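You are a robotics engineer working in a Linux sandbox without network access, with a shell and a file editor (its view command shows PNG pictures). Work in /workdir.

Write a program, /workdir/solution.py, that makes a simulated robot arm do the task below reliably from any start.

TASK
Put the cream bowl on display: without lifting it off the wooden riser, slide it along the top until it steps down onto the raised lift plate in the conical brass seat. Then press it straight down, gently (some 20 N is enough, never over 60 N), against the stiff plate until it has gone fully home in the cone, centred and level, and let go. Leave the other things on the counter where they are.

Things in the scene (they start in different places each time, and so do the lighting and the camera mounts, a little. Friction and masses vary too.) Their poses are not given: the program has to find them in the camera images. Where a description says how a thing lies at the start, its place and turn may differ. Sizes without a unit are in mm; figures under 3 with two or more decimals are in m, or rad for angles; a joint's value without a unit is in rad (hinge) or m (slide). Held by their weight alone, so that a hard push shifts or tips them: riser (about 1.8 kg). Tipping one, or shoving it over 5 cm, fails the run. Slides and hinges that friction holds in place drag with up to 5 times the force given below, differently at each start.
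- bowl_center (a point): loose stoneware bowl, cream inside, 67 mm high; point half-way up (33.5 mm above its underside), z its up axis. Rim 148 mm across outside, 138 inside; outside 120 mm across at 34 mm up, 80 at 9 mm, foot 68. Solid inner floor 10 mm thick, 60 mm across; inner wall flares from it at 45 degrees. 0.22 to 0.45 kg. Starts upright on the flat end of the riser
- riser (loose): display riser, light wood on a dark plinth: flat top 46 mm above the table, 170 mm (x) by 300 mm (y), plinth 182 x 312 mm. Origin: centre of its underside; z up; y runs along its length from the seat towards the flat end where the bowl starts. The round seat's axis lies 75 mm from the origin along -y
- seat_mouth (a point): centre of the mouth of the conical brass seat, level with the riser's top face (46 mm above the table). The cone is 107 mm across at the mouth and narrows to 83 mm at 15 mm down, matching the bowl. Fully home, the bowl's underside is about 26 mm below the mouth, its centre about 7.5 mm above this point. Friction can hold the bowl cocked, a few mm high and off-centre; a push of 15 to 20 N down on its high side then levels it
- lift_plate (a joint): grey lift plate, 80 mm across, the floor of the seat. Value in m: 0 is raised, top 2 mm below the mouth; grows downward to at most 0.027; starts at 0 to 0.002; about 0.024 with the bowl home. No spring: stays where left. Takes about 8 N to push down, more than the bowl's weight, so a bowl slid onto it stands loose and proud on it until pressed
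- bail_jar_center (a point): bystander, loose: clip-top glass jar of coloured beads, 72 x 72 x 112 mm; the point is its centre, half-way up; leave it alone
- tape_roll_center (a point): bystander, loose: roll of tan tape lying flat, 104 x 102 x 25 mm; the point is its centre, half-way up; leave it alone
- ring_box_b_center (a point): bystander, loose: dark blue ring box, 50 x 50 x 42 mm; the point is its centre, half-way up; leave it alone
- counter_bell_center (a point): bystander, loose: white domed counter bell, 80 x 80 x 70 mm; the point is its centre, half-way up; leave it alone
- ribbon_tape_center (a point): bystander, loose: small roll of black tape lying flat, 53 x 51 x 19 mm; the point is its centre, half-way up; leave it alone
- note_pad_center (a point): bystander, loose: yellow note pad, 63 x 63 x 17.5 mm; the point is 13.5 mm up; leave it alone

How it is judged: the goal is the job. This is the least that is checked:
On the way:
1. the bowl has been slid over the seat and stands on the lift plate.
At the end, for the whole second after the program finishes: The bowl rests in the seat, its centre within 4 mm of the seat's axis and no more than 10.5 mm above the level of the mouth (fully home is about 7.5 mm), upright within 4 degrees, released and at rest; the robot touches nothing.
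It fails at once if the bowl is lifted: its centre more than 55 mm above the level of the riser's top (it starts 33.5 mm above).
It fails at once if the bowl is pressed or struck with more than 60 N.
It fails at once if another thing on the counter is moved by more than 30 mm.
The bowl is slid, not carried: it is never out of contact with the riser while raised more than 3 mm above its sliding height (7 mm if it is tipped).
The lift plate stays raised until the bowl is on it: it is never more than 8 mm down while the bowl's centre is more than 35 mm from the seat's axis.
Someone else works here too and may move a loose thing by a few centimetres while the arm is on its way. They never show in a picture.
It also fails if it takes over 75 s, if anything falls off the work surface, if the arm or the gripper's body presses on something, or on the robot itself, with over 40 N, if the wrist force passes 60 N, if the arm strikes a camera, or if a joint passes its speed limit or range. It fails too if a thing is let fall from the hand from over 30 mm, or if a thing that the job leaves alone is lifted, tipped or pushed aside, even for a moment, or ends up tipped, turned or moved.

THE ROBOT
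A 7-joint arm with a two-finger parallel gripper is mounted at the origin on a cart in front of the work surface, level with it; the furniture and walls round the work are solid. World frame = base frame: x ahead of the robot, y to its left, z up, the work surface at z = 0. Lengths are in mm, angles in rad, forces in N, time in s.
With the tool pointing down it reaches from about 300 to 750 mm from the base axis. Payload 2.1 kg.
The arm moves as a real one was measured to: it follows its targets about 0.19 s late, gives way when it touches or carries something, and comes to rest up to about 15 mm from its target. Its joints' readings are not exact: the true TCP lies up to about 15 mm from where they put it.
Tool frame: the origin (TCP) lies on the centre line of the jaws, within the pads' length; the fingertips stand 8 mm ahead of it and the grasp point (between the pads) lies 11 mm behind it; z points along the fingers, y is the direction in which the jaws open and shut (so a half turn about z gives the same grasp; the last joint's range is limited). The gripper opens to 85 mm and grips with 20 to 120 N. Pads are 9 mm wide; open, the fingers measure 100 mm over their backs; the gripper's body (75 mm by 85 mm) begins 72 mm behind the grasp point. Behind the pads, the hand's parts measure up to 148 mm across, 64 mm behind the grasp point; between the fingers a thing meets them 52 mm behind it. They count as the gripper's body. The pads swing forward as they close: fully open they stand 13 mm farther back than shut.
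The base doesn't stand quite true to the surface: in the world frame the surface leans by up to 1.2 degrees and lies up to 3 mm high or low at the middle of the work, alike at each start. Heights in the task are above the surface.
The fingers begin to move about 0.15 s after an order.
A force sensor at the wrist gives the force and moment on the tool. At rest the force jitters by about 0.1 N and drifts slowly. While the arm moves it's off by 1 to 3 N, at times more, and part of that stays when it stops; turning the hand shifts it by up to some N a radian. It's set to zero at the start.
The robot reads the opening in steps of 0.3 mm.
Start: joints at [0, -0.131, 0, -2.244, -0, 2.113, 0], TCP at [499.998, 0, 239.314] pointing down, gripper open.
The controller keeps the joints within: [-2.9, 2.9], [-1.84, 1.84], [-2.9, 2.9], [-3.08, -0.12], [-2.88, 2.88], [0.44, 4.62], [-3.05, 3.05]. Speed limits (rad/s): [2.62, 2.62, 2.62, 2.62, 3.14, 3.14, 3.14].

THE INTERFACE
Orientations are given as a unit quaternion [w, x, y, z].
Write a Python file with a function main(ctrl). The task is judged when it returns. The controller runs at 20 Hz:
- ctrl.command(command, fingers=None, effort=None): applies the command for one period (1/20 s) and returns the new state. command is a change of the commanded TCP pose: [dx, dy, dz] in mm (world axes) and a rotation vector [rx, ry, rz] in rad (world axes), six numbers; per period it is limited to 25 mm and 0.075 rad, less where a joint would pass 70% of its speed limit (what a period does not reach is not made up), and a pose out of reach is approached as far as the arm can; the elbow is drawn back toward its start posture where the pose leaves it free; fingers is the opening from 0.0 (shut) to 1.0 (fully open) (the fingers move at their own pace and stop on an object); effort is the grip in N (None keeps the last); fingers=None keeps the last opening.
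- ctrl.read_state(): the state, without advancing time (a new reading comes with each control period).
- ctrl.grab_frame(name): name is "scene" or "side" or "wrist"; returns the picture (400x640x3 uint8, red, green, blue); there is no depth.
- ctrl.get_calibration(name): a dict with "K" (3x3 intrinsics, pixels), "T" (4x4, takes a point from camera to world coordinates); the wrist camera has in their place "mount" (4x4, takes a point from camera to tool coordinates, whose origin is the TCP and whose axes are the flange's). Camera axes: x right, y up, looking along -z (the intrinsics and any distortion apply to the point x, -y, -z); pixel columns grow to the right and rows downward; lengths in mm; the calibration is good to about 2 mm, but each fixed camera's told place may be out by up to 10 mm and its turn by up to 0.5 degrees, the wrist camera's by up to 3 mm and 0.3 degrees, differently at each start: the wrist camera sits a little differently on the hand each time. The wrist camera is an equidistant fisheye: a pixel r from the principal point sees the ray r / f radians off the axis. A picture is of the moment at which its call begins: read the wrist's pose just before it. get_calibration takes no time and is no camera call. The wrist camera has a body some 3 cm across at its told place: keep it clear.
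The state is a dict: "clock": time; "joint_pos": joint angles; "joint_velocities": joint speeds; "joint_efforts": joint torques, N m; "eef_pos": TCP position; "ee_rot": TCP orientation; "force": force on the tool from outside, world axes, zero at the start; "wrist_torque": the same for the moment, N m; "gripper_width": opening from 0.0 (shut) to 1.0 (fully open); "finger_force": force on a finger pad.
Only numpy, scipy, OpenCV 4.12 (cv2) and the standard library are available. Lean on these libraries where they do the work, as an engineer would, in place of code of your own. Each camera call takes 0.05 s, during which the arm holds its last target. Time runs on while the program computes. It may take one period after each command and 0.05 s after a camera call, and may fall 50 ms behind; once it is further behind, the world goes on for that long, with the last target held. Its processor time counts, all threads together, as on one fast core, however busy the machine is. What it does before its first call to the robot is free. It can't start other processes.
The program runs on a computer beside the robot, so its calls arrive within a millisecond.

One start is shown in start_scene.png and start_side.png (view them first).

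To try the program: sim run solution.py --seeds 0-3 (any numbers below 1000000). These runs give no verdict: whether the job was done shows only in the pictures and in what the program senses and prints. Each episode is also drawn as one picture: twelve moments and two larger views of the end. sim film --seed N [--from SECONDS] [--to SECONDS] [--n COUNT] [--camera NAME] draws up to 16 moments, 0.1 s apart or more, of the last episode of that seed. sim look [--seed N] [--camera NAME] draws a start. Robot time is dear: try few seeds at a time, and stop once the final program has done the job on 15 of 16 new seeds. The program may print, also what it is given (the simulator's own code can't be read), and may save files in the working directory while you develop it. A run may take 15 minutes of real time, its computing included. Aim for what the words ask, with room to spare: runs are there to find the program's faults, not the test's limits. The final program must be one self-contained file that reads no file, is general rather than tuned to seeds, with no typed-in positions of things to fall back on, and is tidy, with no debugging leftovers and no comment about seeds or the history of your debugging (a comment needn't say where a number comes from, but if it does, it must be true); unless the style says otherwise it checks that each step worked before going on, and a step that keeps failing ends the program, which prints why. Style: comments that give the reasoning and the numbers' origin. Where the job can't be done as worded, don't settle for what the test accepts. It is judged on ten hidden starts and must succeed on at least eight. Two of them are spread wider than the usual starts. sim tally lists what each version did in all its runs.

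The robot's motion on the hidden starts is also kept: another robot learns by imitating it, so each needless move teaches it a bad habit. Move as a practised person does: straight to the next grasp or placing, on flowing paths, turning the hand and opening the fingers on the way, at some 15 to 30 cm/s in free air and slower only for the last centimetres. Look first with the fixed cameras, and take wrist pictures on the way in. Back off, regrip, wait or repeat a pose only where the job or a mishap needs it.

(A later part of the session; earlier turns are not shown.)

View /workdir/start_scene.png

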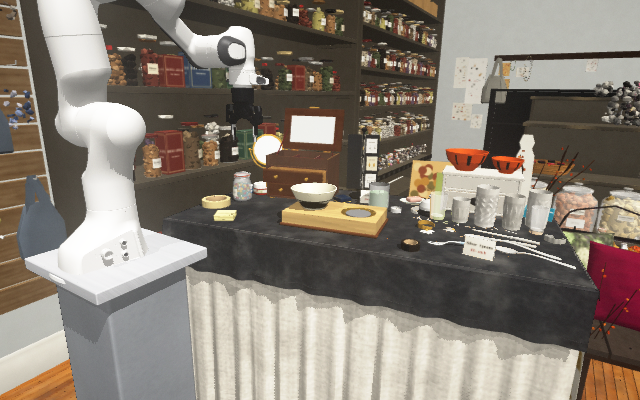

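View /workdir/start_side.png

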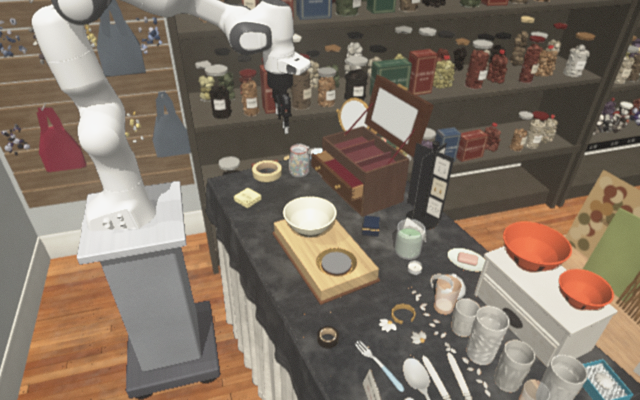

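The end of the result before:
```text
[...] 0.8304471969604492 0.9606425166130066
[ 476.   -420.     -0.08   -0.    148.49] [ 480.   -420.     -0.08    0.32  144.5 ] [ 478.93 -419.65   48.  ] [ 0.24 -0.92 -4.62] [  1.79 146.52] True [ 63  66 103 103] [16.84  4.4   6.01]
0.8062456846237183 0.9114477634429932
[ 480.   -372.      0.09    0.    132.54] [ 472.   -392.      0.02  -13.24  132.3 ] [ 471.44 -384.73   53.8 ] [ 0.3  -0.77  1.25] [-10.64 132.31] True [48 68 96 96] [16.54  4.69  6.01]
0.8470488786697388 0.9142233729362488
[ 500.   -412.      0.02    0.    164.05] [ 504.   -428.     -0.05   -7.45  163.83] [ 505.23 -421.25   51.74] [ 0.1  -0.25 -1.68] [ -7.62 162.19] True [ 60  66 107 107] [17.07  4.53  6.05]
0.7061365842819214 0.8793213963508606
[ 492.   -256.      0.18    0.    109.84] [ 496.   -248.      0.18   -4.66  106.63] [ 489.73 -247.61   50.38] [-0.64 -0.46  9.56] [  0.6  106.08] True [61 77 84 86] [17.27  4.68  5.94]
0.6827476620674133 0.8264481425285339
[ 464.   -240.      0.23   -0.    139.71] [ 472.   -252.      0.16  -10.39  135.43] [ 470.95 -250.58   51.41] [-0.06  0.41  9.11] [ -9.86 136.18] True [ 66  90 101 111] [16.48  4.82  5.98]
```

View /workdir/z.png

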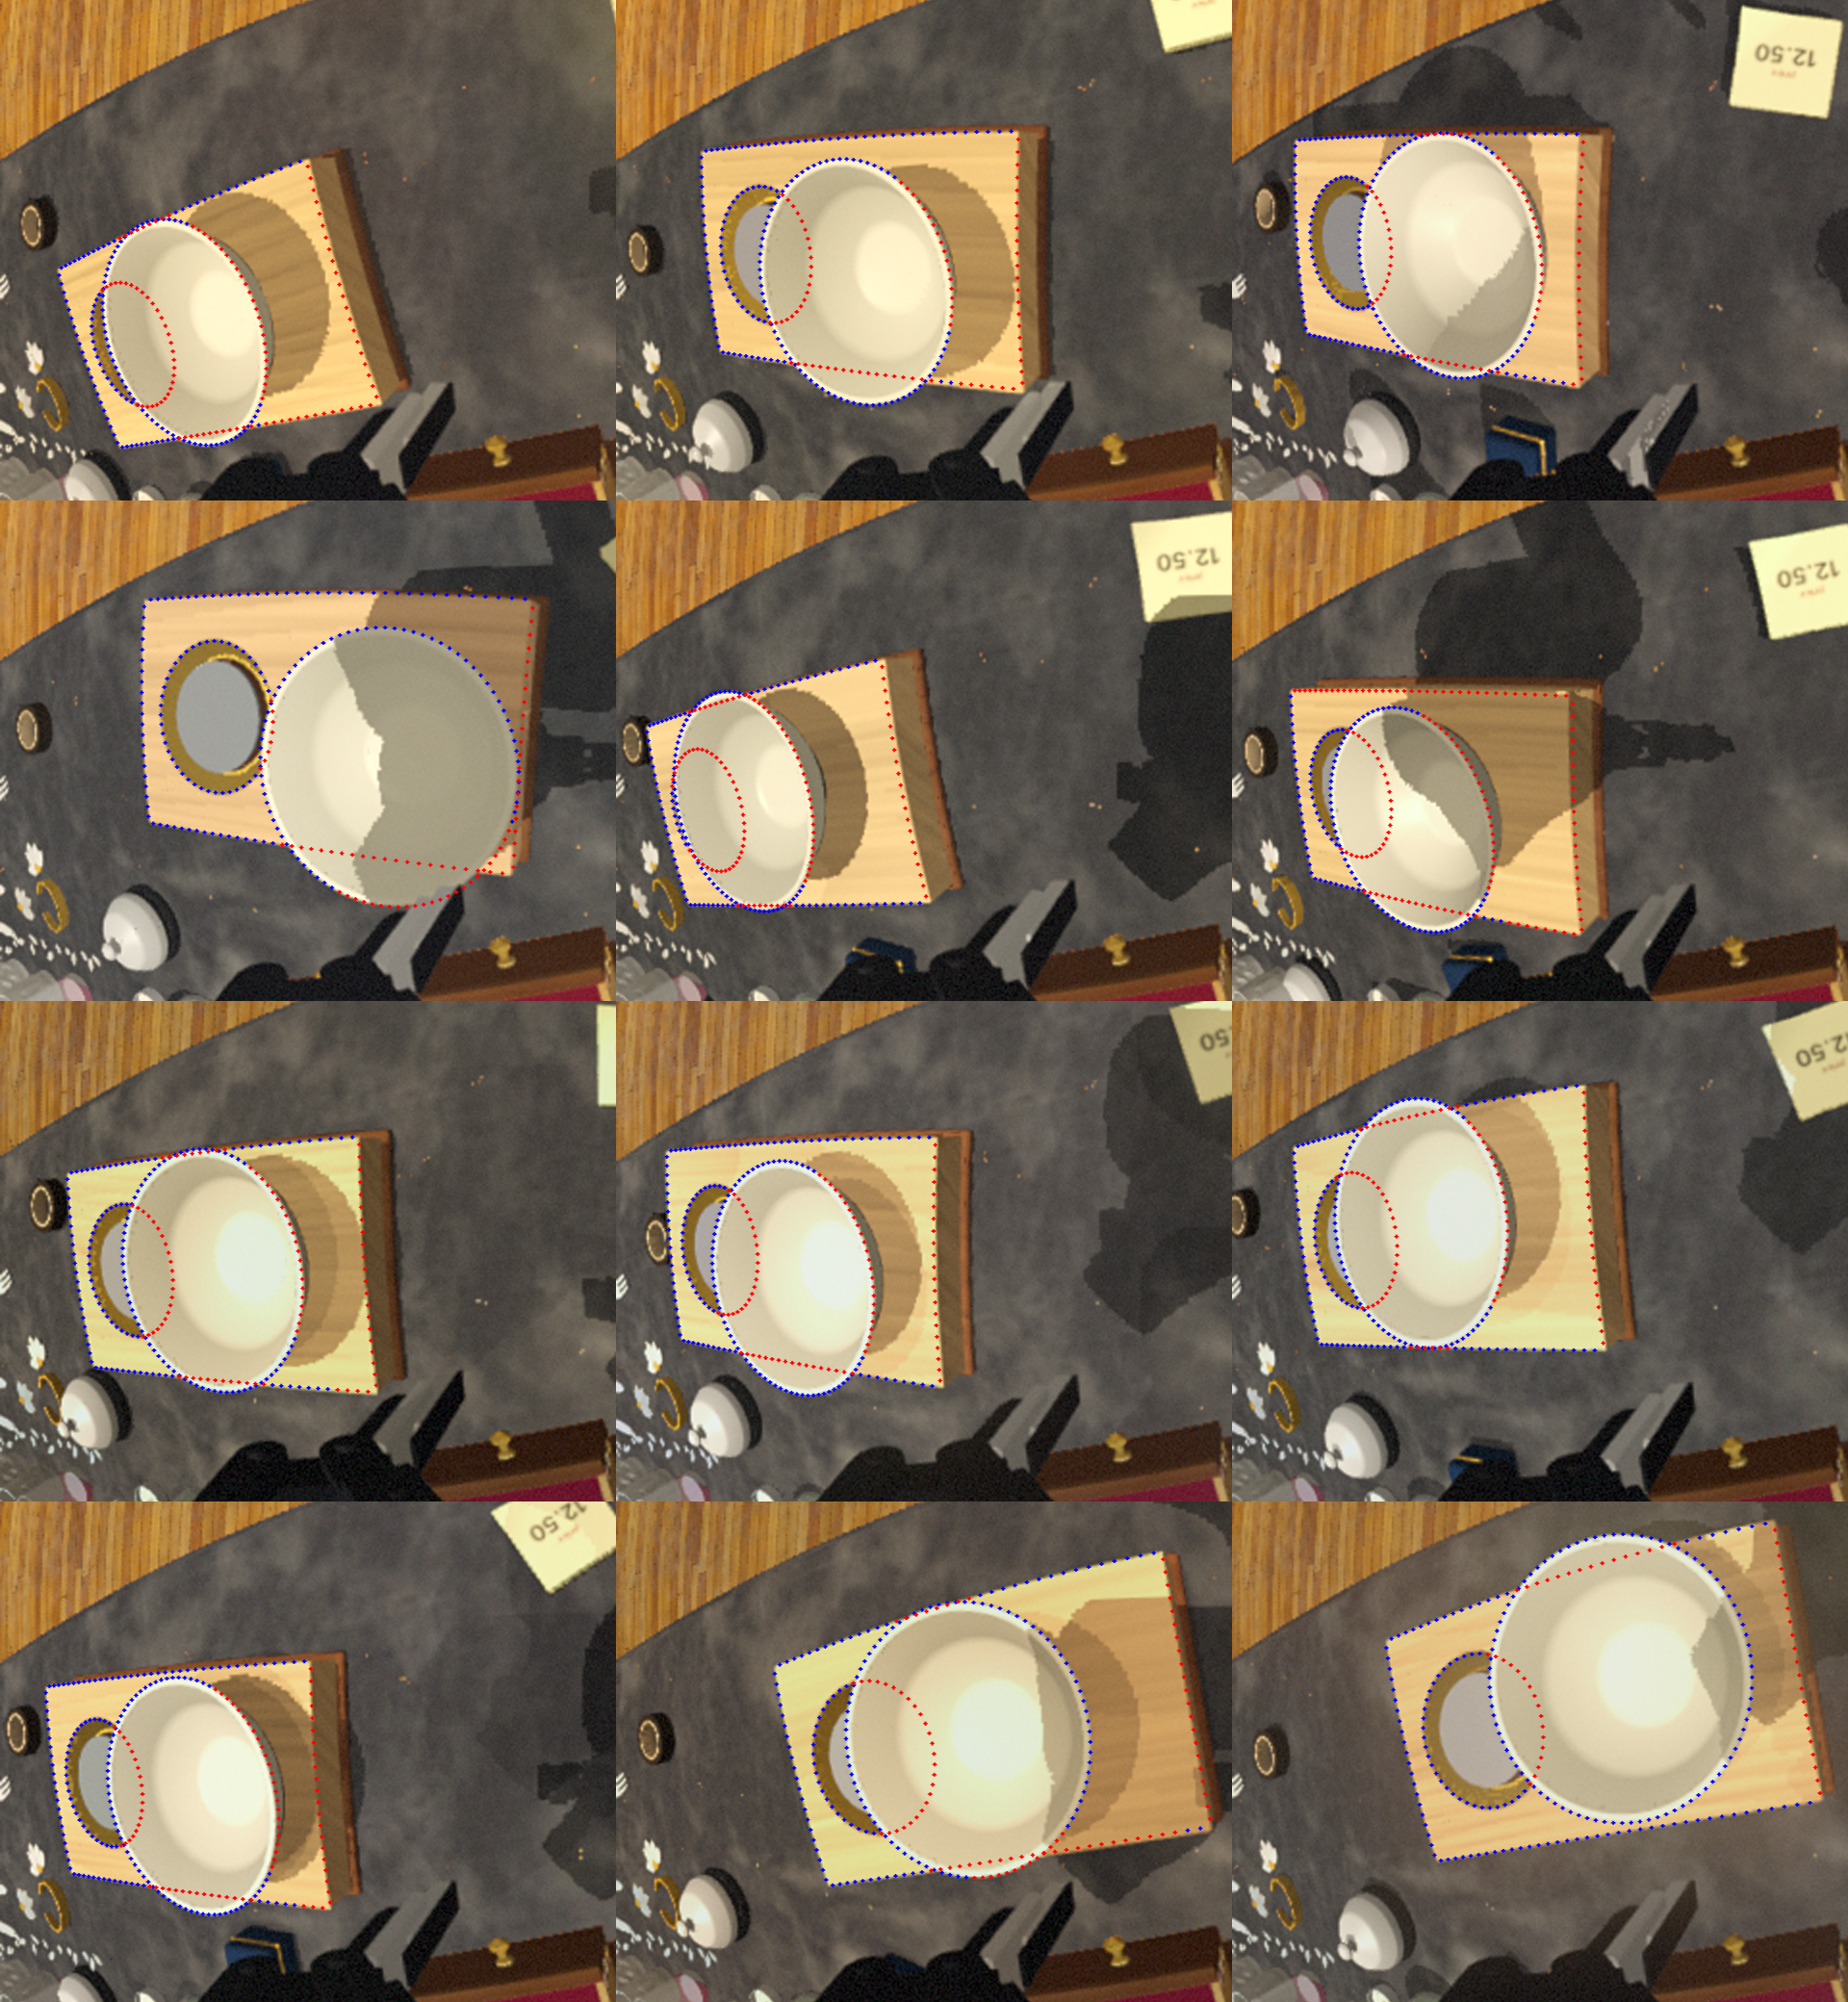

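```bash
cd /workdir; sed -i '/print(seat_score, bowl_score)/d' part_vision.py
cat > part_motion.py <<'E'


# -------------------------------------------------------------------- motion

PERIOD = 0.05
LAG = 0.19
OPENING = 44.0


class Arm:
    def __init__(self, ctrl):
        self.ctrl = ctrl
        self.state = ctrl.read_state()
        T = tool_pose(self.state)
        self.ref, self.sent = T[:3, 3].copy(), T[:3, 3].copy()
        self.ref_turn = self.sent_turn = Rotation.from_matrix(T[:3, :3])
        self.velocity, self.spin = np.zeros(3), np.zeros(3)
        self.trim, self.turn_trim = np.zeros(3), np.zeros(3)
        self.history = []
        self.steps = 0

    @property
    def clock(self):
        return self.state["clock"]

    @property
    def position(self):
        return np.asarray(self.state["eef_pos"])

    @property
    def force(self):
        return np.asarray(self.state["force"])

    def picture(self, name):
        state = self.ctrl.read_state()
        view = View(self.ctrl.grab_frame(name), self.ctrl.get_calibration(name), state)
        self.state = self.ctrl.read_state()
        return view

    def step(self, velocity, turn, gain=(2.0, 2.0, 2.0), look_every=3):
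        self.steps += 1
        look = self.steps % look_every == 0
        dt = PERIOD * (2 if look else 1)
        change = velocity - self.velocity
        self.velocity = self.velocity + change * min(1, 700 * dt / (norm(change) + 1e-9))
        wanted = (turn * self.ref_turn.inv()).as_rotvec() * 2.5
        self.spin += (wanted * min(1, 0.6 / (norm(wanted) + 1e-9)) - self.spin) * 6 * dt
        self.history.append((self.clock, self.ref.copy(), self.ref_turn))
        times = [h[0] for h in self.history[-8:]]
        past = np.array([np.interp(self.clock - LAG, times, [h[1][i] for h in self.history[-8:]]) for i in range(3)])
        past_turn = self.history[-8:][int(np.argmin(np.abs(np.array(times) - self.clock + LAG)))][2]
        actual = Rotation.from_matrix(tool_pose(self.state)[:3, :3])
        self.trim = np.clip(self.trim + np.asarray(gain) * dt * np.clip(past - self.position, -6, 6), -30, 30)
        self.turn_trim = np.clip(self.turn_trim + 1.5 * dt * (past_turn * actual.inv()).as_rotvec(), -.15, .15)
        target = self.ref + self.velocity * dt / 2 + self.trim
        target_turn = Rotation.from_rotvec(self.turn_trim + self.spin * dt / 2) * self.ref_turn
        self.ref = self.ref + self.velocity * dt
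        self.ref_turn = Rotation.from_rotvec(self.spin * dt) * self.ref_turn
        move = target - self.sent
        move *= min(1, 24 / (norm(move) + 1e-9))
        twist = (target_turn * self.sent_turn.inv()).as_rotvec()
        twist *= min(1, 0.07 / (norm(twist) + 1e-9))
        self.sent, self.sent_turn = self.sent + move, Rotation.from_rotvec(twist) * self.sent_turn
        self.state = self.ctrl.command(np.r_[move, twist], fingers=OPENING / 85, effort=60)
        return self.picture("wrist") if look else None


def toward(direction, distance, top_speed, braking=400.0, closing=5.0):
    speed = min(top_speed, np.sqrt(2 * braking * distance), closing * distance)
    return direction * speed / (norm(direction) + 1e-9)


def hand_turn(scene):
    return Rotation.from_matrix(scene.riser_pose()[0] @ np.diag([1.0, -1.0, -1.0]))


def log(tag, arm, scene, ok):
    print(tag, f"{arm.clock:.2f}", ok, np.array(scene.support), "seat", scene.x[:3], np.degrees(scene.x[3:6]), "bowl", scene.x[6:9], np.degrees(scene.x[9:]),
          "hand", (arm.position - scene.bowl_pose()[1]) @ scene.riser_pose()[0], "F", arm.force, "trim", arm.trim)


def main(ctrl):
    np.set_printoptions(precision=1, suppress=True, linewidth=250)
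    arm = Arm(ctrl)
    scene = survey(arm.picture("side"))
    found = False
    H = FLOOR_Z + TIP + 2
    while arm.clock < 6:
        goal = scene.bowl_pose()[1] + [0, 0, H]
        e = goal - arm.ref
        if norm(goal - arm.position) < 3:
            break
        lat = norm(e[:2])
        w = np.interp(lat, [30, 120], [2.5, 1])
        v = toward(np.r_[w * e[:2], e[2] + min(2.5 * lat, 110)], norm(e), 220)
        view = arm.step(v, hand_turn(scene))
        if view:
            found = found and scene.fit(view, [1.5, 1.5, 1, .003, .003, .003, 1, 1, 0, 0, 0])
            if not found:
                scene.search(view)
                found = scene.fit(view, np.zeros(11))
            log("A", arm, scene, found)
    t0 = arm.clock
    goal = scene.x[:3] + [0, 0, H]
    while arm.clock < t0 + 6:
        e = goal - arm.ref
        if norm(scene.x[6:8]) < 1.5:
            break
        v = toward(e * [2, 1, 3], norm(e), min(90, 25 + 120 * (arm.clock - t0)), 150, 2.5)
        before = arm.position
        view = arm.step(v, hand_turn(scene))
        if view:
            R = scene.riser_pose()[0]
            if norm(scene.x[6:8]) < 60:
                loose = [.7, .015, .015]
            else:
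                loose = [0, 0, 0]
            hand = (view.tool[:3, 3] - scene.x[:3]) @ R
            if 'offset' in locals() and norm(offset) > 3:
                scene.x[6:8] = hand[:2] - offset
            ok = scene.fit(view, [.7, .7, .5, .002, .002, .002, 5, 5] + loose, (12, 5, 3))
            offset = ((view.tool[:3, 3] - scene.x[:3]) @ R)[:2] - scene.x[6:8]
            goal = scene.x[:3] + R @ np.r_[offset, H - 2 * (loose[0] > 0)]
            log("S", arm, scene, ok)
    t0 = arm.clock
    while arm.clock < t0 + 6:
        f = arm.force[2]
        v = np.array([0, 0, -np.clip((30 - f) * 1.5, -20, 20)])
        view = arm.step(v, hand_turn(scene), gain=(2, 2, 0))
        if view:
            ok = scene.fit(view, [.7, .7, .5, .002, .002, .002, 1, 1, 3, .015, .015], (12, 5, 3))
            log("P", arm, scene, ok)
        if f > 28 and scene.x[8] < -23:
            break
    goal = arm.position + [0, 0, 130]
    t0 = arm.clock
    while arm.clock < t0 + 2:
        e = goal - arm.ref
        view = arm.step(toward(e, norm(e), 200), hand_turn(scene), gain=(2, 2, 0))
        if view:
            ok = scene.fit(view, [1.5, 1.5, 1, .003, .003, .003, 1, 1, 1, .015, .015], (12, 5, 3))
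            log("R", arm, scene, ok)
E
cat > rec.py <<'E'


_main = main
def main(ctrl):
    import pickle, os, time
    L=[]
    class W:
        def command(s,c,fingers=None,effort=None):
            st=ctrl.command(c,fingers=fingers,effort=effort); L.append(('c',np.array(c),fingers,st)); return st
        def read_state(s): return ctrl.read_state()
        def get_calibration(s,n): return ctrl.get_calibration(n)
        def grab_frame(s,n):
            st=ctrl.read_state(); im=ctrl.grab_frame(n); L.append(('f',n,im,st,ctrl.get_calibration(n))); return im
    w=W()
    try: _main(w)
    finally:
        tag=int(abs(ctrl.get_calibration('side')['T'][0][3])*1000)
        print('tag',tag)
        pickle.dump(L,open(f'/workdir/d/r{tag}.pkl','wb'))
E
cat part_vision.py part_motion.py rec.py > dev.py; sim run dev.py --seeds 0
```

```text
seed 0: ran (14.47 s, 0.12 s of it while the program computed)
  peaks (forces smoothed over 0.04 s; joint_speed as a share of its limit): {'wrist_N': 31.69, 'joint_speed': 0.19}
  printed:
    A 0.25 True [ 59  66 111 114] seat [ 459.8 -279.3   53.9] [-0.7 -0.4 -5.9] bowl [ 11.8 161.   -0. ] [0. 0.] hand [ -0.2 118.8 186.3] F [0.3 0.7 0.1] trim [-0.  0. -0.]
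    A 0.45 True [ 57  64 112 115] seat [ 459.7 -279.    54.2] [-0.7 -0.3 -6. ] bowl [ 11.8 160.9  -0. ] [0. 0.] hand [ -3.3 106.2 180.6] F [0.5 1.9 1.1] trim [ 0.2 -0.6 -0.2]
    A 0.65 True [ 54  58 114 117] seat [ 459.5 -278.5   53.7] [-0.9 -0.2 -6. ] bowl [ 11.7 160.2  -0.1] [ 0. -0.] hand [ -2.8  69.  168.6] F [-0.1  2.2  0.3] trim [ 0.7 -3.  -1.8]
    A 0.85 True [ 53  54 118 126] seat [ 459.2 -278.2   52.8] [-1.  -0.2 -5.9] bowl [ 11.7 159.7  -0.1] [ 0. -0.] hand [ -0.8  22.5 154.6] F [ 0.5 -1.3  0.9] trim [ 1.3 -5.4 -2.8]
    A 1.05 True [ 54  54 116 118] seat [ 459.  -278.1   51.6] [-1.2 -0.1 -5.8] bowl [ 11.7 160.1  -0.1] [ 0. -0.] hand [  0.7 -10.8 132. ] F [ 0.2 -1.   1.3] trim [ 1.8 -6.6 -3.4]
    A 1.25 True [ 51  51 108 111] seat [ 459.4 -277.1   51.3] [-1.1 -0.1 -5.7] bowl [ 11.7 160.   -0.1] [ 0. -0.] hand [  0.5 -17.2  95.1] F [ 0.  -0.5  0.7] trim [ 2.2 -5.9 -5.1]
    A 1.45 True [ 46  46 103 110] seat [ 460.  -276.1   51. ] [-1.  -0.1 -5.7] bowl [ 11.5 160.2  -0. ] [0. 0.] hand [-1.2 -9.9 53.2] F [ 0.2 -0.9 -0.3] trim [ 2.7 -3.6 -6.3]
    A 1.65 True [ 41  41  96 102] seat [ 460.5 -275.6   50.8] [-0.8 -0.  -5.6] bowl [ 11.4 160.5  -0. ] [0. 0.] hand [-2.4 -5.4 22.8] F [ 0.6  0.5 -0.1] trim [ 3.6 -1.5 -6.3]
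    A 1.85 True [ 38  41  87 100] seat [ 460.5 -275.4   50.6] [-0.7  0.  -5.6] bowl [ 11.6 160.4  -0. ] [0. 0.] hand [-0.8 -3.8 19.6] F [ 0.5  0.  -0.3] trim [ 4.4 -0.3 -4.3]
    S 2.05 True [ 41  41  87 101] seat [ 460.6 -275.5   50.5] [-0.7  0.  -5.6] bowl [ 11.6 160.6  -0. ] [0. 0.] hand [-0.5 -1.  18.6] F [ 0.6  0.2 -0.3] trim [ 4.7  0.6 -3.4]
    S 2.25 True [ 41  41  88 101] seat [ 460.5 -275.6   50.6] [-0.7  0.  -5.6] bowl [ 11.6 160.7  -0.1] [0. 0.] hand [-0.6 -1.6 18.5] F [ 0.4  0.6 -0.1] trim [ 4.8  0.5 -2.6]
    S 2.45 True [ 39  41  85 100] seat [ 460.5 -275.6   50.6] [-0.6  0.1 -5.6] bowl [ 11.4 158.   -0.1] [0. 0.] hand [-1.4 -5.7 18.4] F [ 0.5  2.3 -0.2] trim [ 4.2 -1.2 -1.7]
    S 2.65 True [36 40 80 94] seat [ 460.5 -275.5   50.6] [-0.6  0.  -5.6] bowl [ 10.9 145.8  -0.1] [0. 0.] hand [-3.3 -8.2 18.2] F [1.1 1.9 0.1] trim [ 3.1 -3.6 -0.7]
    S 2.85 True [33 39 80 90] seat [ 460.3 -275.3   50.5] [-0.6  0.  -5.6] bowl [  9.3 125.5  -0.1] [0. 0.] hand [-6.  -9.5 18.1] F [1.  0.9 0.4] trim [ 2.1 -5.8  0.3]
    S 3.05 True [31 38 76 89] seat [ 460.2 -275.1   50.5] [-0.6  0.  -5.6] bowl [  6.2 104.1  -0.1] [0. 0.] hand [-7.8 -9.1 18.1] F [0.5 0.8 0.6] trim [ 1.9 -6.5  1.5]
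    S 3.25 True [30 38 69 85] seat [ 460.  -275.2   50.4] [-0.6  0.  -5.6] bowl [ 3.5 87.3 -0.1] [0. 0.] hand [ -7.7 -10.1  19.7] F [0.8 1.2 0.2] trim [ 2.4 -6.5  2.5]
    S 3.45 True [28 38 69 82] seat [ 459.9 -275.3   50.4] [-0.6  0.1 -5.6] bowl [ 1.4 73.2 -0.1] [0. 0.] hand [ -7.4 -13.   21.9] F [0.4 1.6 0.5] trim [ 2.6 -6.6  2.8]
    S 3.65 True [28 38 67 81] seat [ 459.5 -275.4   50.3] [-0.6  0.1 -5.6] bowl [ 0.1 59.7 -0.1] [0. 0.] hand [ -7.4 -16.7  24.3] F [ 0.   1.6 -0.2] trim [ 2.5 -6.9  2. ]
    S 3.85 True [20 39 64 70] seat [ 459.5 -275.4   50.3] [-0.6  0.1 -5.6] bowl [-0.9 45.   0.1] [0.4 0.1] hand [ -7.  -20.8  23.8] F [0.8 2.1 2.8] trim [ 2.4 -7.3  0.5]
    S 4.05 True [30 40 61 68] seat [ 459.2 -275.6   50.1] [-0.6  0.2 -5.6] bowl [-1.8 30.  -0.1] [ 0.4 -0.2] hand [ -4.9 -21.2  24.4] F [0.5 2.1 3.5] trim [ 2.1 -7.4 -1. ]
    S 4.25 True [34 41 60 66] seat [ 459.1 -275.9   49.8] [-0.5  0.2 -5.6] bowl [-2.6 19.2 -0.9] [ 0.3 -0.9] hand [ -2.7 -20.6  25.2] F [0.5 2.  4.2] trim [ 1.4 -7.4 -2.9]
    S 4.45 False [13 41 62 65] seat [ 459.1 -275.9   49.8] [-0.5  0.2 -5.6] bowl [-1.8 11.6 -0.9] [ 0.3 -0.9] hand [ -2.9 -20.1  23. ] F [0.6 2.6 2.9] trim [ 0.5 -7.2 -5. ]
    S 4.65 False [ 8 40 62 65] seat [ 459.1 -275.9   49.8] [-0.5  0.2 -5.6] bowl [-1.5  5.9 -0.9] [ 0.3 -0.9] hand [ -2.7 -19.5  20.9] F [0.5 2.3 3.5] trim [ 0.3 -6.9 -6. ]
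    S 4.85 False [10 40 62 65] seat [ 459.1 -275.9   49.8] [-0.5  0.2 -5.6] bowl [-0.7  2.4 -0.9] [ 0.3 -0.9] hand [ -2.9 -19.1  20.7] F [0.1 2.3 4.8] trim [ 0.3 -6.3 -6.7]
    S 5.05 False [ 8 40 64 66] seat [ 459.1 -275.9   49.8] [-0.5  0.2 -5.6] bowl [-0.3  1.  -0.9] [ 0.3 -0.9] hand [ -3.  -18.6  20.6] F [-0.4  2.8  5.6] trim [ 0.4 -5.7 -7.4]
    P 5.25 False [ 4 40 65 66] seat [ 459.1 -275.9   49.8] [-0.5  0.2 -5.6] bowl [-0.3  1.  -0.9] [ 0.3 -0.9] hand [ -2.9 -18.5  20.5] F [-0.8  2.5  6.9] trim [ 0.4 -5.4 -7.4]
    P 5.45 False [ 5 40 66 66] seat [ 459.1 -275.9   49.8] [-0.5  0.2 -5.6] bowl [-0.3  1.  -0.9] [ 0.3 -0.9] hand [ -3.  -18.5  19.9] F [-0.6  2.5  7.7] trim [ 0.4 -5.3 -7.4]
    P 5.65 False [ 5 40 64 66] seat [ 459.1 -275.9   49.8] [-0.5  0.2 -5.6] bowl [-0.3  1.  -0.9] [ 0.3 -0.9] hand [ -3.2 -18.5  17.4] F [-0.4  2.2  7.9] trim [ 0.5 -5.2 -7.4]
    P 5.85 False [ 4 41 66 66] seat [ 459.1 -275.9   49.8] [-0.5  0.2 -5.6] bowl [-0.3  1.  -0.9] [ 0.3 -0.9] hand [ -3.4 -18.4  14.2] F [0.3 1.5 7.6] trim [ 0.7 -5.2 -7.4]
    P 6.05 False [ 3 41 66 66] seat [ 459.1 -275.9   49.8] [-0.5  0.2 -5.6] bowl [-0.3  1.  -0.9] [ 0.3 -0.9] hand [ -3.4 -18.4  10.9] F [0.3 1.5 7.9] trim [ 0.9 -5.1 -7.4]
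    P 6.25 False [ 2 42 66 66] seat [ 459.1 -275.9   49.8] [-0.5  0.2 -5.6] bowl [-0.3  1.  -0.9] [ 0.3 -0.9] hand [ -3.1 -18.3   7. ] F [-0.6  1.6  7.9] trim [ 1.1 -5.1 -7.4]
    P 6.45 False [ 2 41 65 66] seat [ 459.1 -275.9   49.8] [-0.5  0.2 -5.6] bowl [-0.3  1.  -0.9] [ 0.3 -0.9] hand [ -2.8 -18.2   2.8] F [-0.8  2.1  7.7] trim [ 1.2 -5.  -7.4]
    P 6.65 False [ 4 42 66 66] seat [ 459.1 -275.9   49.8] [-0.5  0.2 -5.6] bowl [-0.3  1.  -0.9] [ 0.3 -0.9] hand [ -2.2 -18.    1. ] F [-2.1  3.  11. ] trim [ 1.1 -5.1 -7.4]
    P 6.85 False [ 4 42 66 66] seat [ 459.1 -275.9   49.8] [-0.5  0.2 -5.6] bowl [-0.3  1.  -0.9] [ 0.3 -0.9] hand [ -2.  -18.    0.7] F [-2.7  3.9 14.4] trim [ 0.9 -5.1 -7.4]
    P 7.05 False [ 5 42 66 66] seat [ 459.1 -275.9   49.8] [-0.5  0.2 -5.6] bowl [-0.3  1.  -0.9] [ 0.3 -0.9] hand [ -1.2 -17.3  -0.3] F [-2.6  4.  14.9] trim [ 0.5 -5.2 -7.4]
    P 7.25 False [ 5 41 66 66] seat [ 459.1 -275.9   49.8] [-0.5  0.2 -5.6] bowl [-0.3  1.  -0.9] [ 0.3 -0.9] hand [ -0.7 -16.5  -1.8] F [-3.8  5.6 19.1] trim [-0.3 -5.6 -7.4]
    P 7.45 False [ 6 41 66 66] seat [ 459.1 -275.9   49.8] [-0.5  0.2 -5.6] bowl [-0.3  1.  -0.9] [ 0.3 -0.9] hand [ -0.7 -16.5  -1.9] F [-4.2  6.1 21.4] trim [-1.2 -6.1 -7.4]
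    P 7.65 False [ 5 41 65 66] seat [ 459.1 -275.9   49.8] [-0.5  0.2 -5.6] bowl [-0.3  1.  -0.9] [ 0.3 -0.9] hand [ -0.7 -16.6  -2. ] F [-4.8  6.7 23.7] trim [-2.1 -6.6 -7.4]
    P 7.85 False [ 4 41 66 66] seat [ 459.1 -275.9   49.8] [-0.5  0.2 -5.6] bowl [-0.3  1.  -0.9] [ 0.3 -0.9] hand [ -0.7 -16.6  -2.1] F [-5.   7.2 25.2] trim [-3.  -7.2 -7.4]
    P 8.05 False [ 5 41 66 66] seat [ 459.1 -275.9   49.8] [-0.5  0.2 -5.6] bowl [-0.3  1.  -0.9] [ 0.3 -0.9] hand [ -0.7 -16.7  -2.2] F [-5.   8.  26.3] trim [-3.9 -7.7 -7.4]
    P 8.25 False [ 5 41 65 66] seat [ 459.1 -275.9   49.8] [-0.5  0.2 -5.6] bowl [-0.3  1.  -0.9] [ 0.3 -0.9] hand [ -0.8 -16.6  -2.2] F [-5.   8.1 27.3] trim [-4.8 -8.2 -7.4]
    P 8.45 False [ 4 41 64 66] seat [ 459.1 -275.9   49.8] [-0.5  0.2 -5.6] bowl [-0.3  1.  -0.9] [ 0.3 -0.9] hand [ -0.9 -16.7  -2.3] F [-5.   8.7 28. ] trim [-5.6 -8.6 -7.4]
    P 8.65 False [ 5 41 66 66] seat [ 459.1 -275.9   49.8] [-0.5  0.2 -5.6] bowl [-0.3  1.  -0.9] [ 0.3 -0.9] hand [ -0.9 -16.7  -2.3] F [-4.7  8.7 28. ] trim [-6.4 -9.1 -7.4]
    P 8.85 False [ 5 41 66 66] seat [ 459.1 -275.9   49.8] [-0.5  0.2 -5.6] bowl [-0.3  1.  -0.9] [ 0.3 -0.9] hand [ -0.9 -16.7  -2.4] F [-4.5  9.2 28.3] trim [-7.2 -9.6 -7.4]
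    P 9.05 False [ 4 41 64 66] seat [ 459.1 -275.9   49.8] [-0.5  0.2 -5.6] bowl [-0.3  1.  -0.9] [ 0.3 -0.9] hand [ -0.9 -16.8  -2.4] F [-4.3  9.2 28.5] trim [ -8.  -10.   -7.4]
    P 9.25 False [ 3 41 64 66] seat [ 459.1 -275.9   49.8] [-0.5  0.2 -5.6] bowl [-0.3  1.  -0.9] [ 0.3 -0.9] hand [ -0.9 -16.8  -2.4] F [-4.   9.5 28.7] trim [ -8.8 -10.5  -7.4]
    P 9.45 False [ 6 41 66 66] seat [ 459.1 -275.9   49.8] [-0.5  0.2 -5.6] bowl [-0.3  1.  -0.9] [ 0.3 -0.9] hand [ -0.9 -16.8  -2.5] F [-3.6  9.7 28.6] trim [ -9.6 -11.   -7.4]
    P 9.65 False [ 5 41 66 66] seat [ 459.1 -275.9   49.8] [-0.5  0.2 -5.6] bowl [-0.3  1.  -0.9] [ 0.3 -0.9] hand [ -0.9 -16.8  -2.5] F [-3.4  9.7 28.8] trim [-10.4 -11.4  -7.4]
    P 9.85 False [ 5 41 65 66] seat [ 459.1 -275.9   49.8] [-0.5  0.2 -5.6] bowl [-0.3  1.  -0.9] [ 0.3 -0.9] hand [ -0.9 -16.8  -2.5] F [-3.  10.1 29. ] trim [-11.2 -11.8  -7.4]
    P 10.05 False [ 4 41 66 66] seat [ 459.1 -275.9   49.8] [-0.5  0.2 -5.6] bowl [-0.3  1.  -0.9] [ 0.3 -0.9] hand [ -1.  -16.9  -2.5] F [-2.9 10.2 28.8] trim [-12.  -12.2  -7.4]
    P 10.25 False [ 5 41 66 66] seat [ 459.1 -275.9   49.8] [-0.5  0.2 -5.6] bowl [-0.3  1.  -0.9] [ 0.3 -0.9] hand [ -1.  -16.9  -2.5] F [-2.8 10.4 29.2] trim [-12.7 -12.7  -7.4]
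    P 10.45 False [ 4 41 66 66] seat [ 459.1 -275.9   49.8] [-0.5  0.2 -5.6] bowl [-0.3  1.  -0.9] [ 0.3 -0.9] hand [ -1.  -16.9  -2.5] F [-2.4 10.7 29.1] trim [-13.5 -13.1  -7.4]
    P 10.65 False [ 5 41 66 66] seat [ 459.1 -275.9   49.8] [-0.5  0.2 -5.6] bowl [-0.3  1.  -0.9] [ 0.3 -0.9] hand [ -1.  -16.9  -2.5] F [-2.1 10.9 29.4] trim [-14.2 -13.5  -7.4]
    P 10.85 False [ 5 41 66 66] seat [ 459.1 -275.9   49.8] [-0.5  0.2 -5.6] bowl [-0.3  1.  -0.9] [ 0.3 -0.9] hand [ -1.  -17.   -2.5] F [-2.  11.1 29.3] trim [-15.  -13.9  -7.4]
    P 11.05 False [ 5 41 66 66] seat [ 459.1 -275.9   49.8] [-0.5  0.2 -5.6] bowl [-0.3  1.  -0.9] [ 0.3 -0.9] hand [ -1.1 -17.   -2.5] F [-1.7 11.4 29.5] trim [-15.7 -14.2  -7.4]
    R 11.25 False [ 5 42 66 66] seat [ 459.1 -275.9   49.8] [-0.5  0.2 -5.6] bowl [-0.3  1.  -0.9] [ 0.3 -0.9] hand [ -1.  -17.1  -2.4] F [-1.3 11.3 26.9] trim [-16.4 -14.6  -7.4]
    R 11.45 False [ 6 41 65 66] seat [ 459.1 -275.9   49.8] [-0.5  0.2 -5.6] bowl [-0.3  1.  -0.9] [ 0.3 -0.9] hand [ -1.  -17.   -1.4] F [2.5 7.9 8.9] trim [-17.2 -15.   -7.4]
    R 11.65 False [ 7 41 65 67] seat [ 459.1 -275.9   49.8] [-0.5  0.2 -5.6] bowl [-0.3  1.  -0.9] [ 0.3 -0.9] hand [ -6.8 -22.7   5.3] F [ 1.1  0.4 -0.8] trim [-17.4 -14.9  -7.4]
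    R 11.85 False [ 8 40 65 68] seat [ 459.1 -275.9   49.8] [-0.5  0.2 -5.6] bowl [-0.3  1.  -0.9] [ 0.3 -0.9] hand [-12.  -31.6  35.2] F [-0.6 -1.3 -0.3] trim [-15.1 -12.7  -7.4]
    R 12.05 False [11 42 66 68] seat [ 459.1 -275.9   49.8] [-0.5  0.2 -5.6] bowl [-0.3  1.  -0.9] [ 0.3 -0.9] hand [-10.  -32.3  79.3] F [ 0.3  0.2 -0.8] trim [-12.7 -10.3  -7.4]
    R 12.25 False [12 46 66 68] seat [ 459.1 -275.9   49.8] [-0.5  0.2 -5.6] bowl [-0.3  1.  -0.9] [ 0.3 -0.9] hand [ -9.  -29.9 108.9] F [0.3 0.7 0.9] trim [-10.3  -7.9  -7.4]
    R 12.45 False [14 48 66 68] seat [ 459.1 -275.9   49.8] [-0.5  0.2 -5.6] bowl [-0.3  1.  -0.9] [ 0.3 -0.9] hand [ -8.5 -26.7 114.4] F [-0.1 -0.1  0.1] trim [-7.9 -5.5 -7.4]
    R 12.65 False [13 49 65 67] seat [ 459.1 -275.9   49.8] [-0.5  0.2 -5.6] bowl [-0.3  1.  -0.9] [ 0.3 -0.9] hand [ -7.8 -24.  114.3] F [0.3 0.1 0.1] trim [-5.5 -3.1 -7.4]
    R 12.85 False [12 49 66 67] seat [ 459.1 -275.9   49.8] [-0.5  0.2 -5.6] bowl [-0.3  1.  -0.9] [ 0.3 -0.9] hand [ -6.3 -21.8 114.9] F [ 0. -0. -0.] trim [-3.1 -1.3 -7.4]
    R 13.05 False [14 50 65 67] seat [ 459.1 -275.9   49.8] [-0.5  0.2 -5.6] bowl [-0.3  1.  -0.9] [ 0.3 -0.9] hand [ -4.7 -19.9 115.8] F [ 0.3 -0.2  0. ] trim [-1.2 -0.2 -7.4]
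    tag 225140
seed 0 drawn, picture: /workdir/pics/film_13_0.png
1 run
```

```bash
cd /workdir; cat > fr.py <<'E'
import pickle,sys,cv2,numpy as np
L=pickle.load(open(f'd/r{sys.argv[1]}.pkl','rb'))
F=[l for l in L if l[0]=='f' and l[1]=='wrist']
ims=[]
for t in map(float,sys.argv[2:]):
    f=min(F,key=lambda l:abs(l[3]['clock']-t)); im=f[2][...,::-1].copy(); cv2.putText(im,'%.2f'%f[3]['clock'],(5,390),0,.7,(0,255,0),2); ims.append(im)
while len(ims)%3: ims.append(ims[0]*0)
cv2.imwrite('z.png',np.vstack([np.hstack(ims[i:i+3]) for i in range(0,len(ims),3)]))
E
python3 fr.py 225140 1.2 2 3 3.6 4 4.4 5.2 8 13
```

View /workdir/z.png

View /workdir/pics/film_13_0.png

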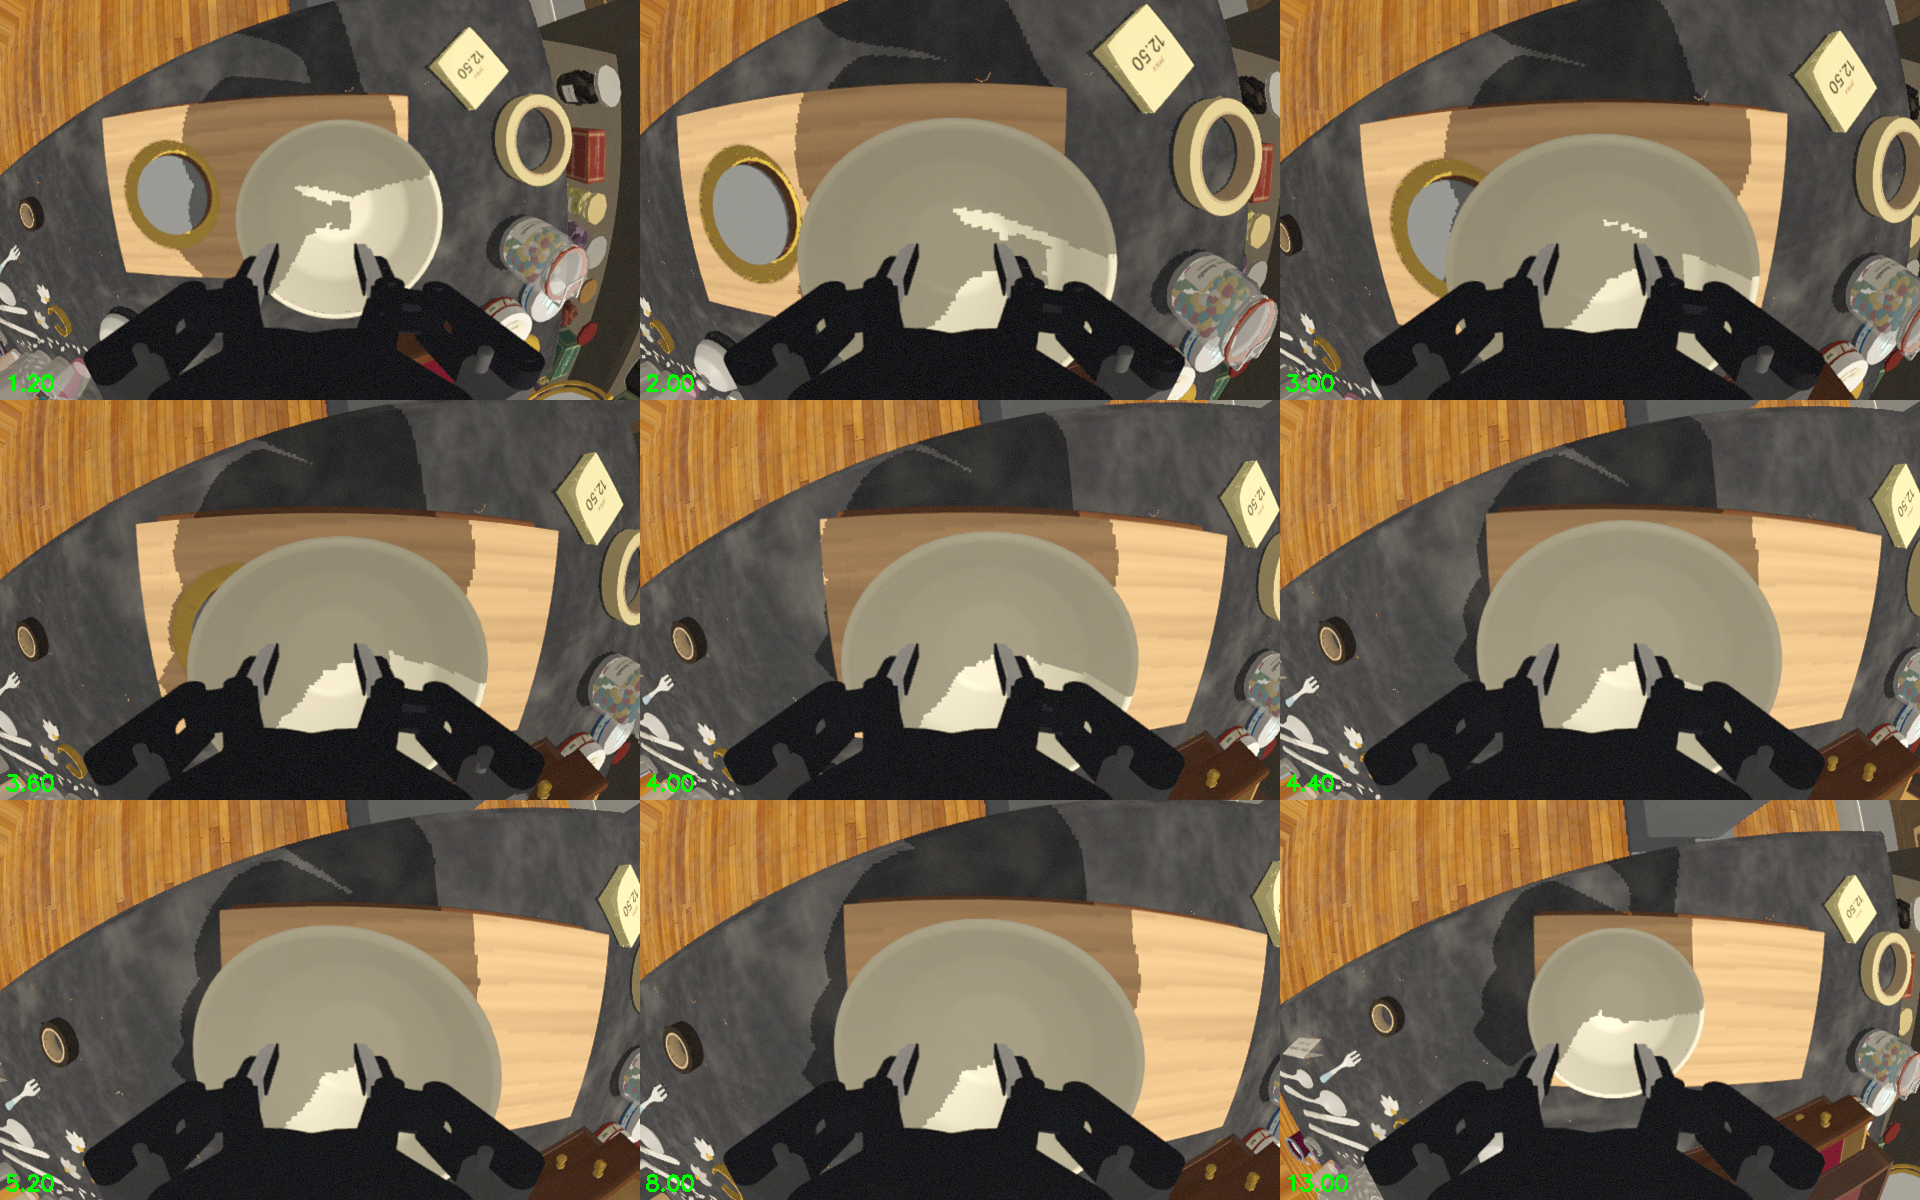

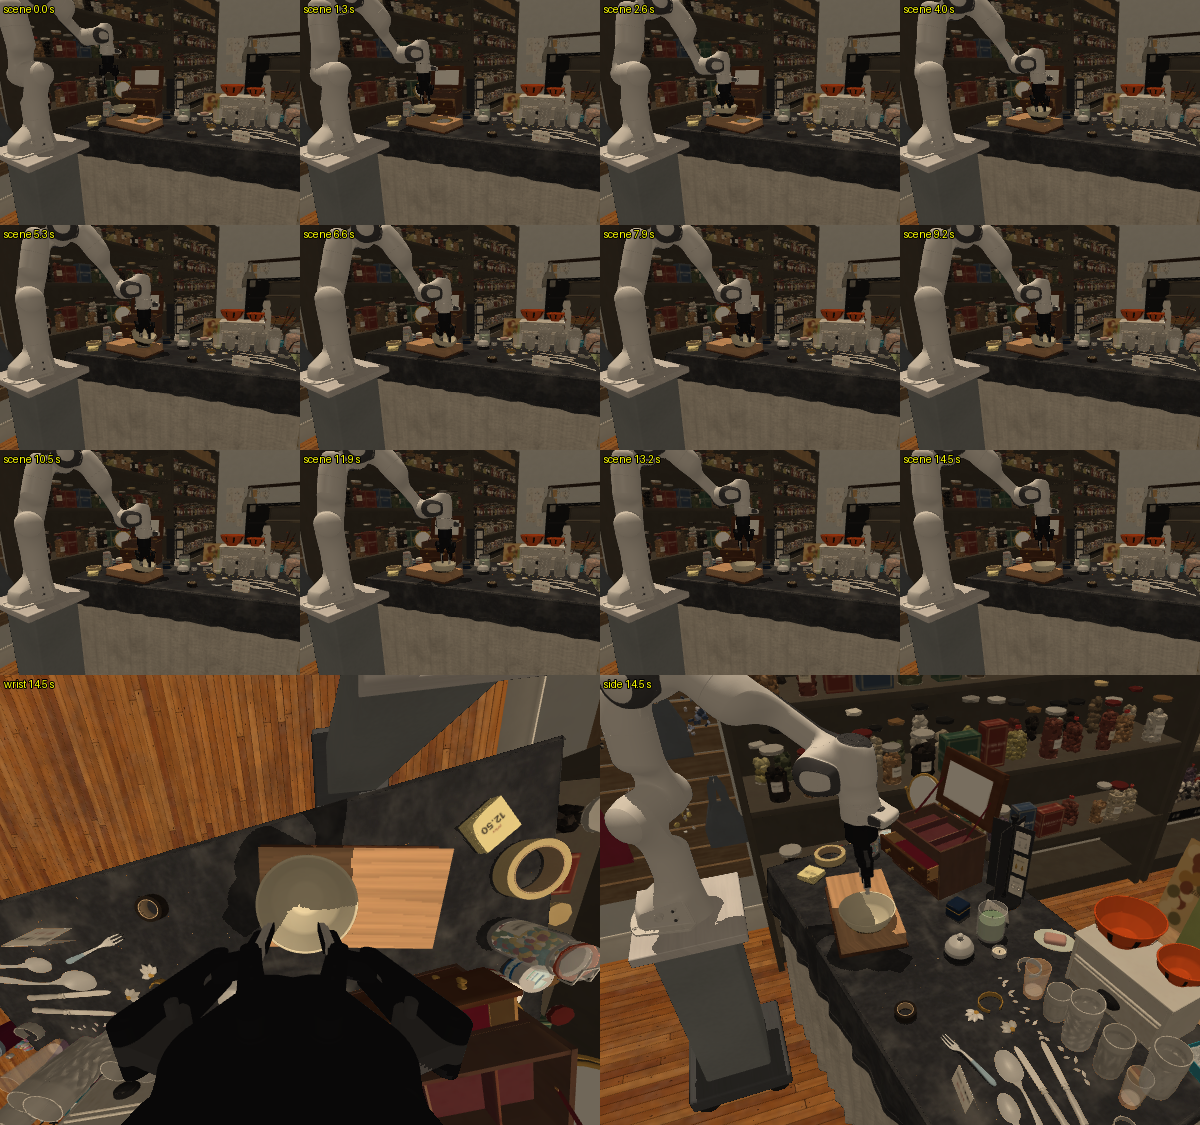

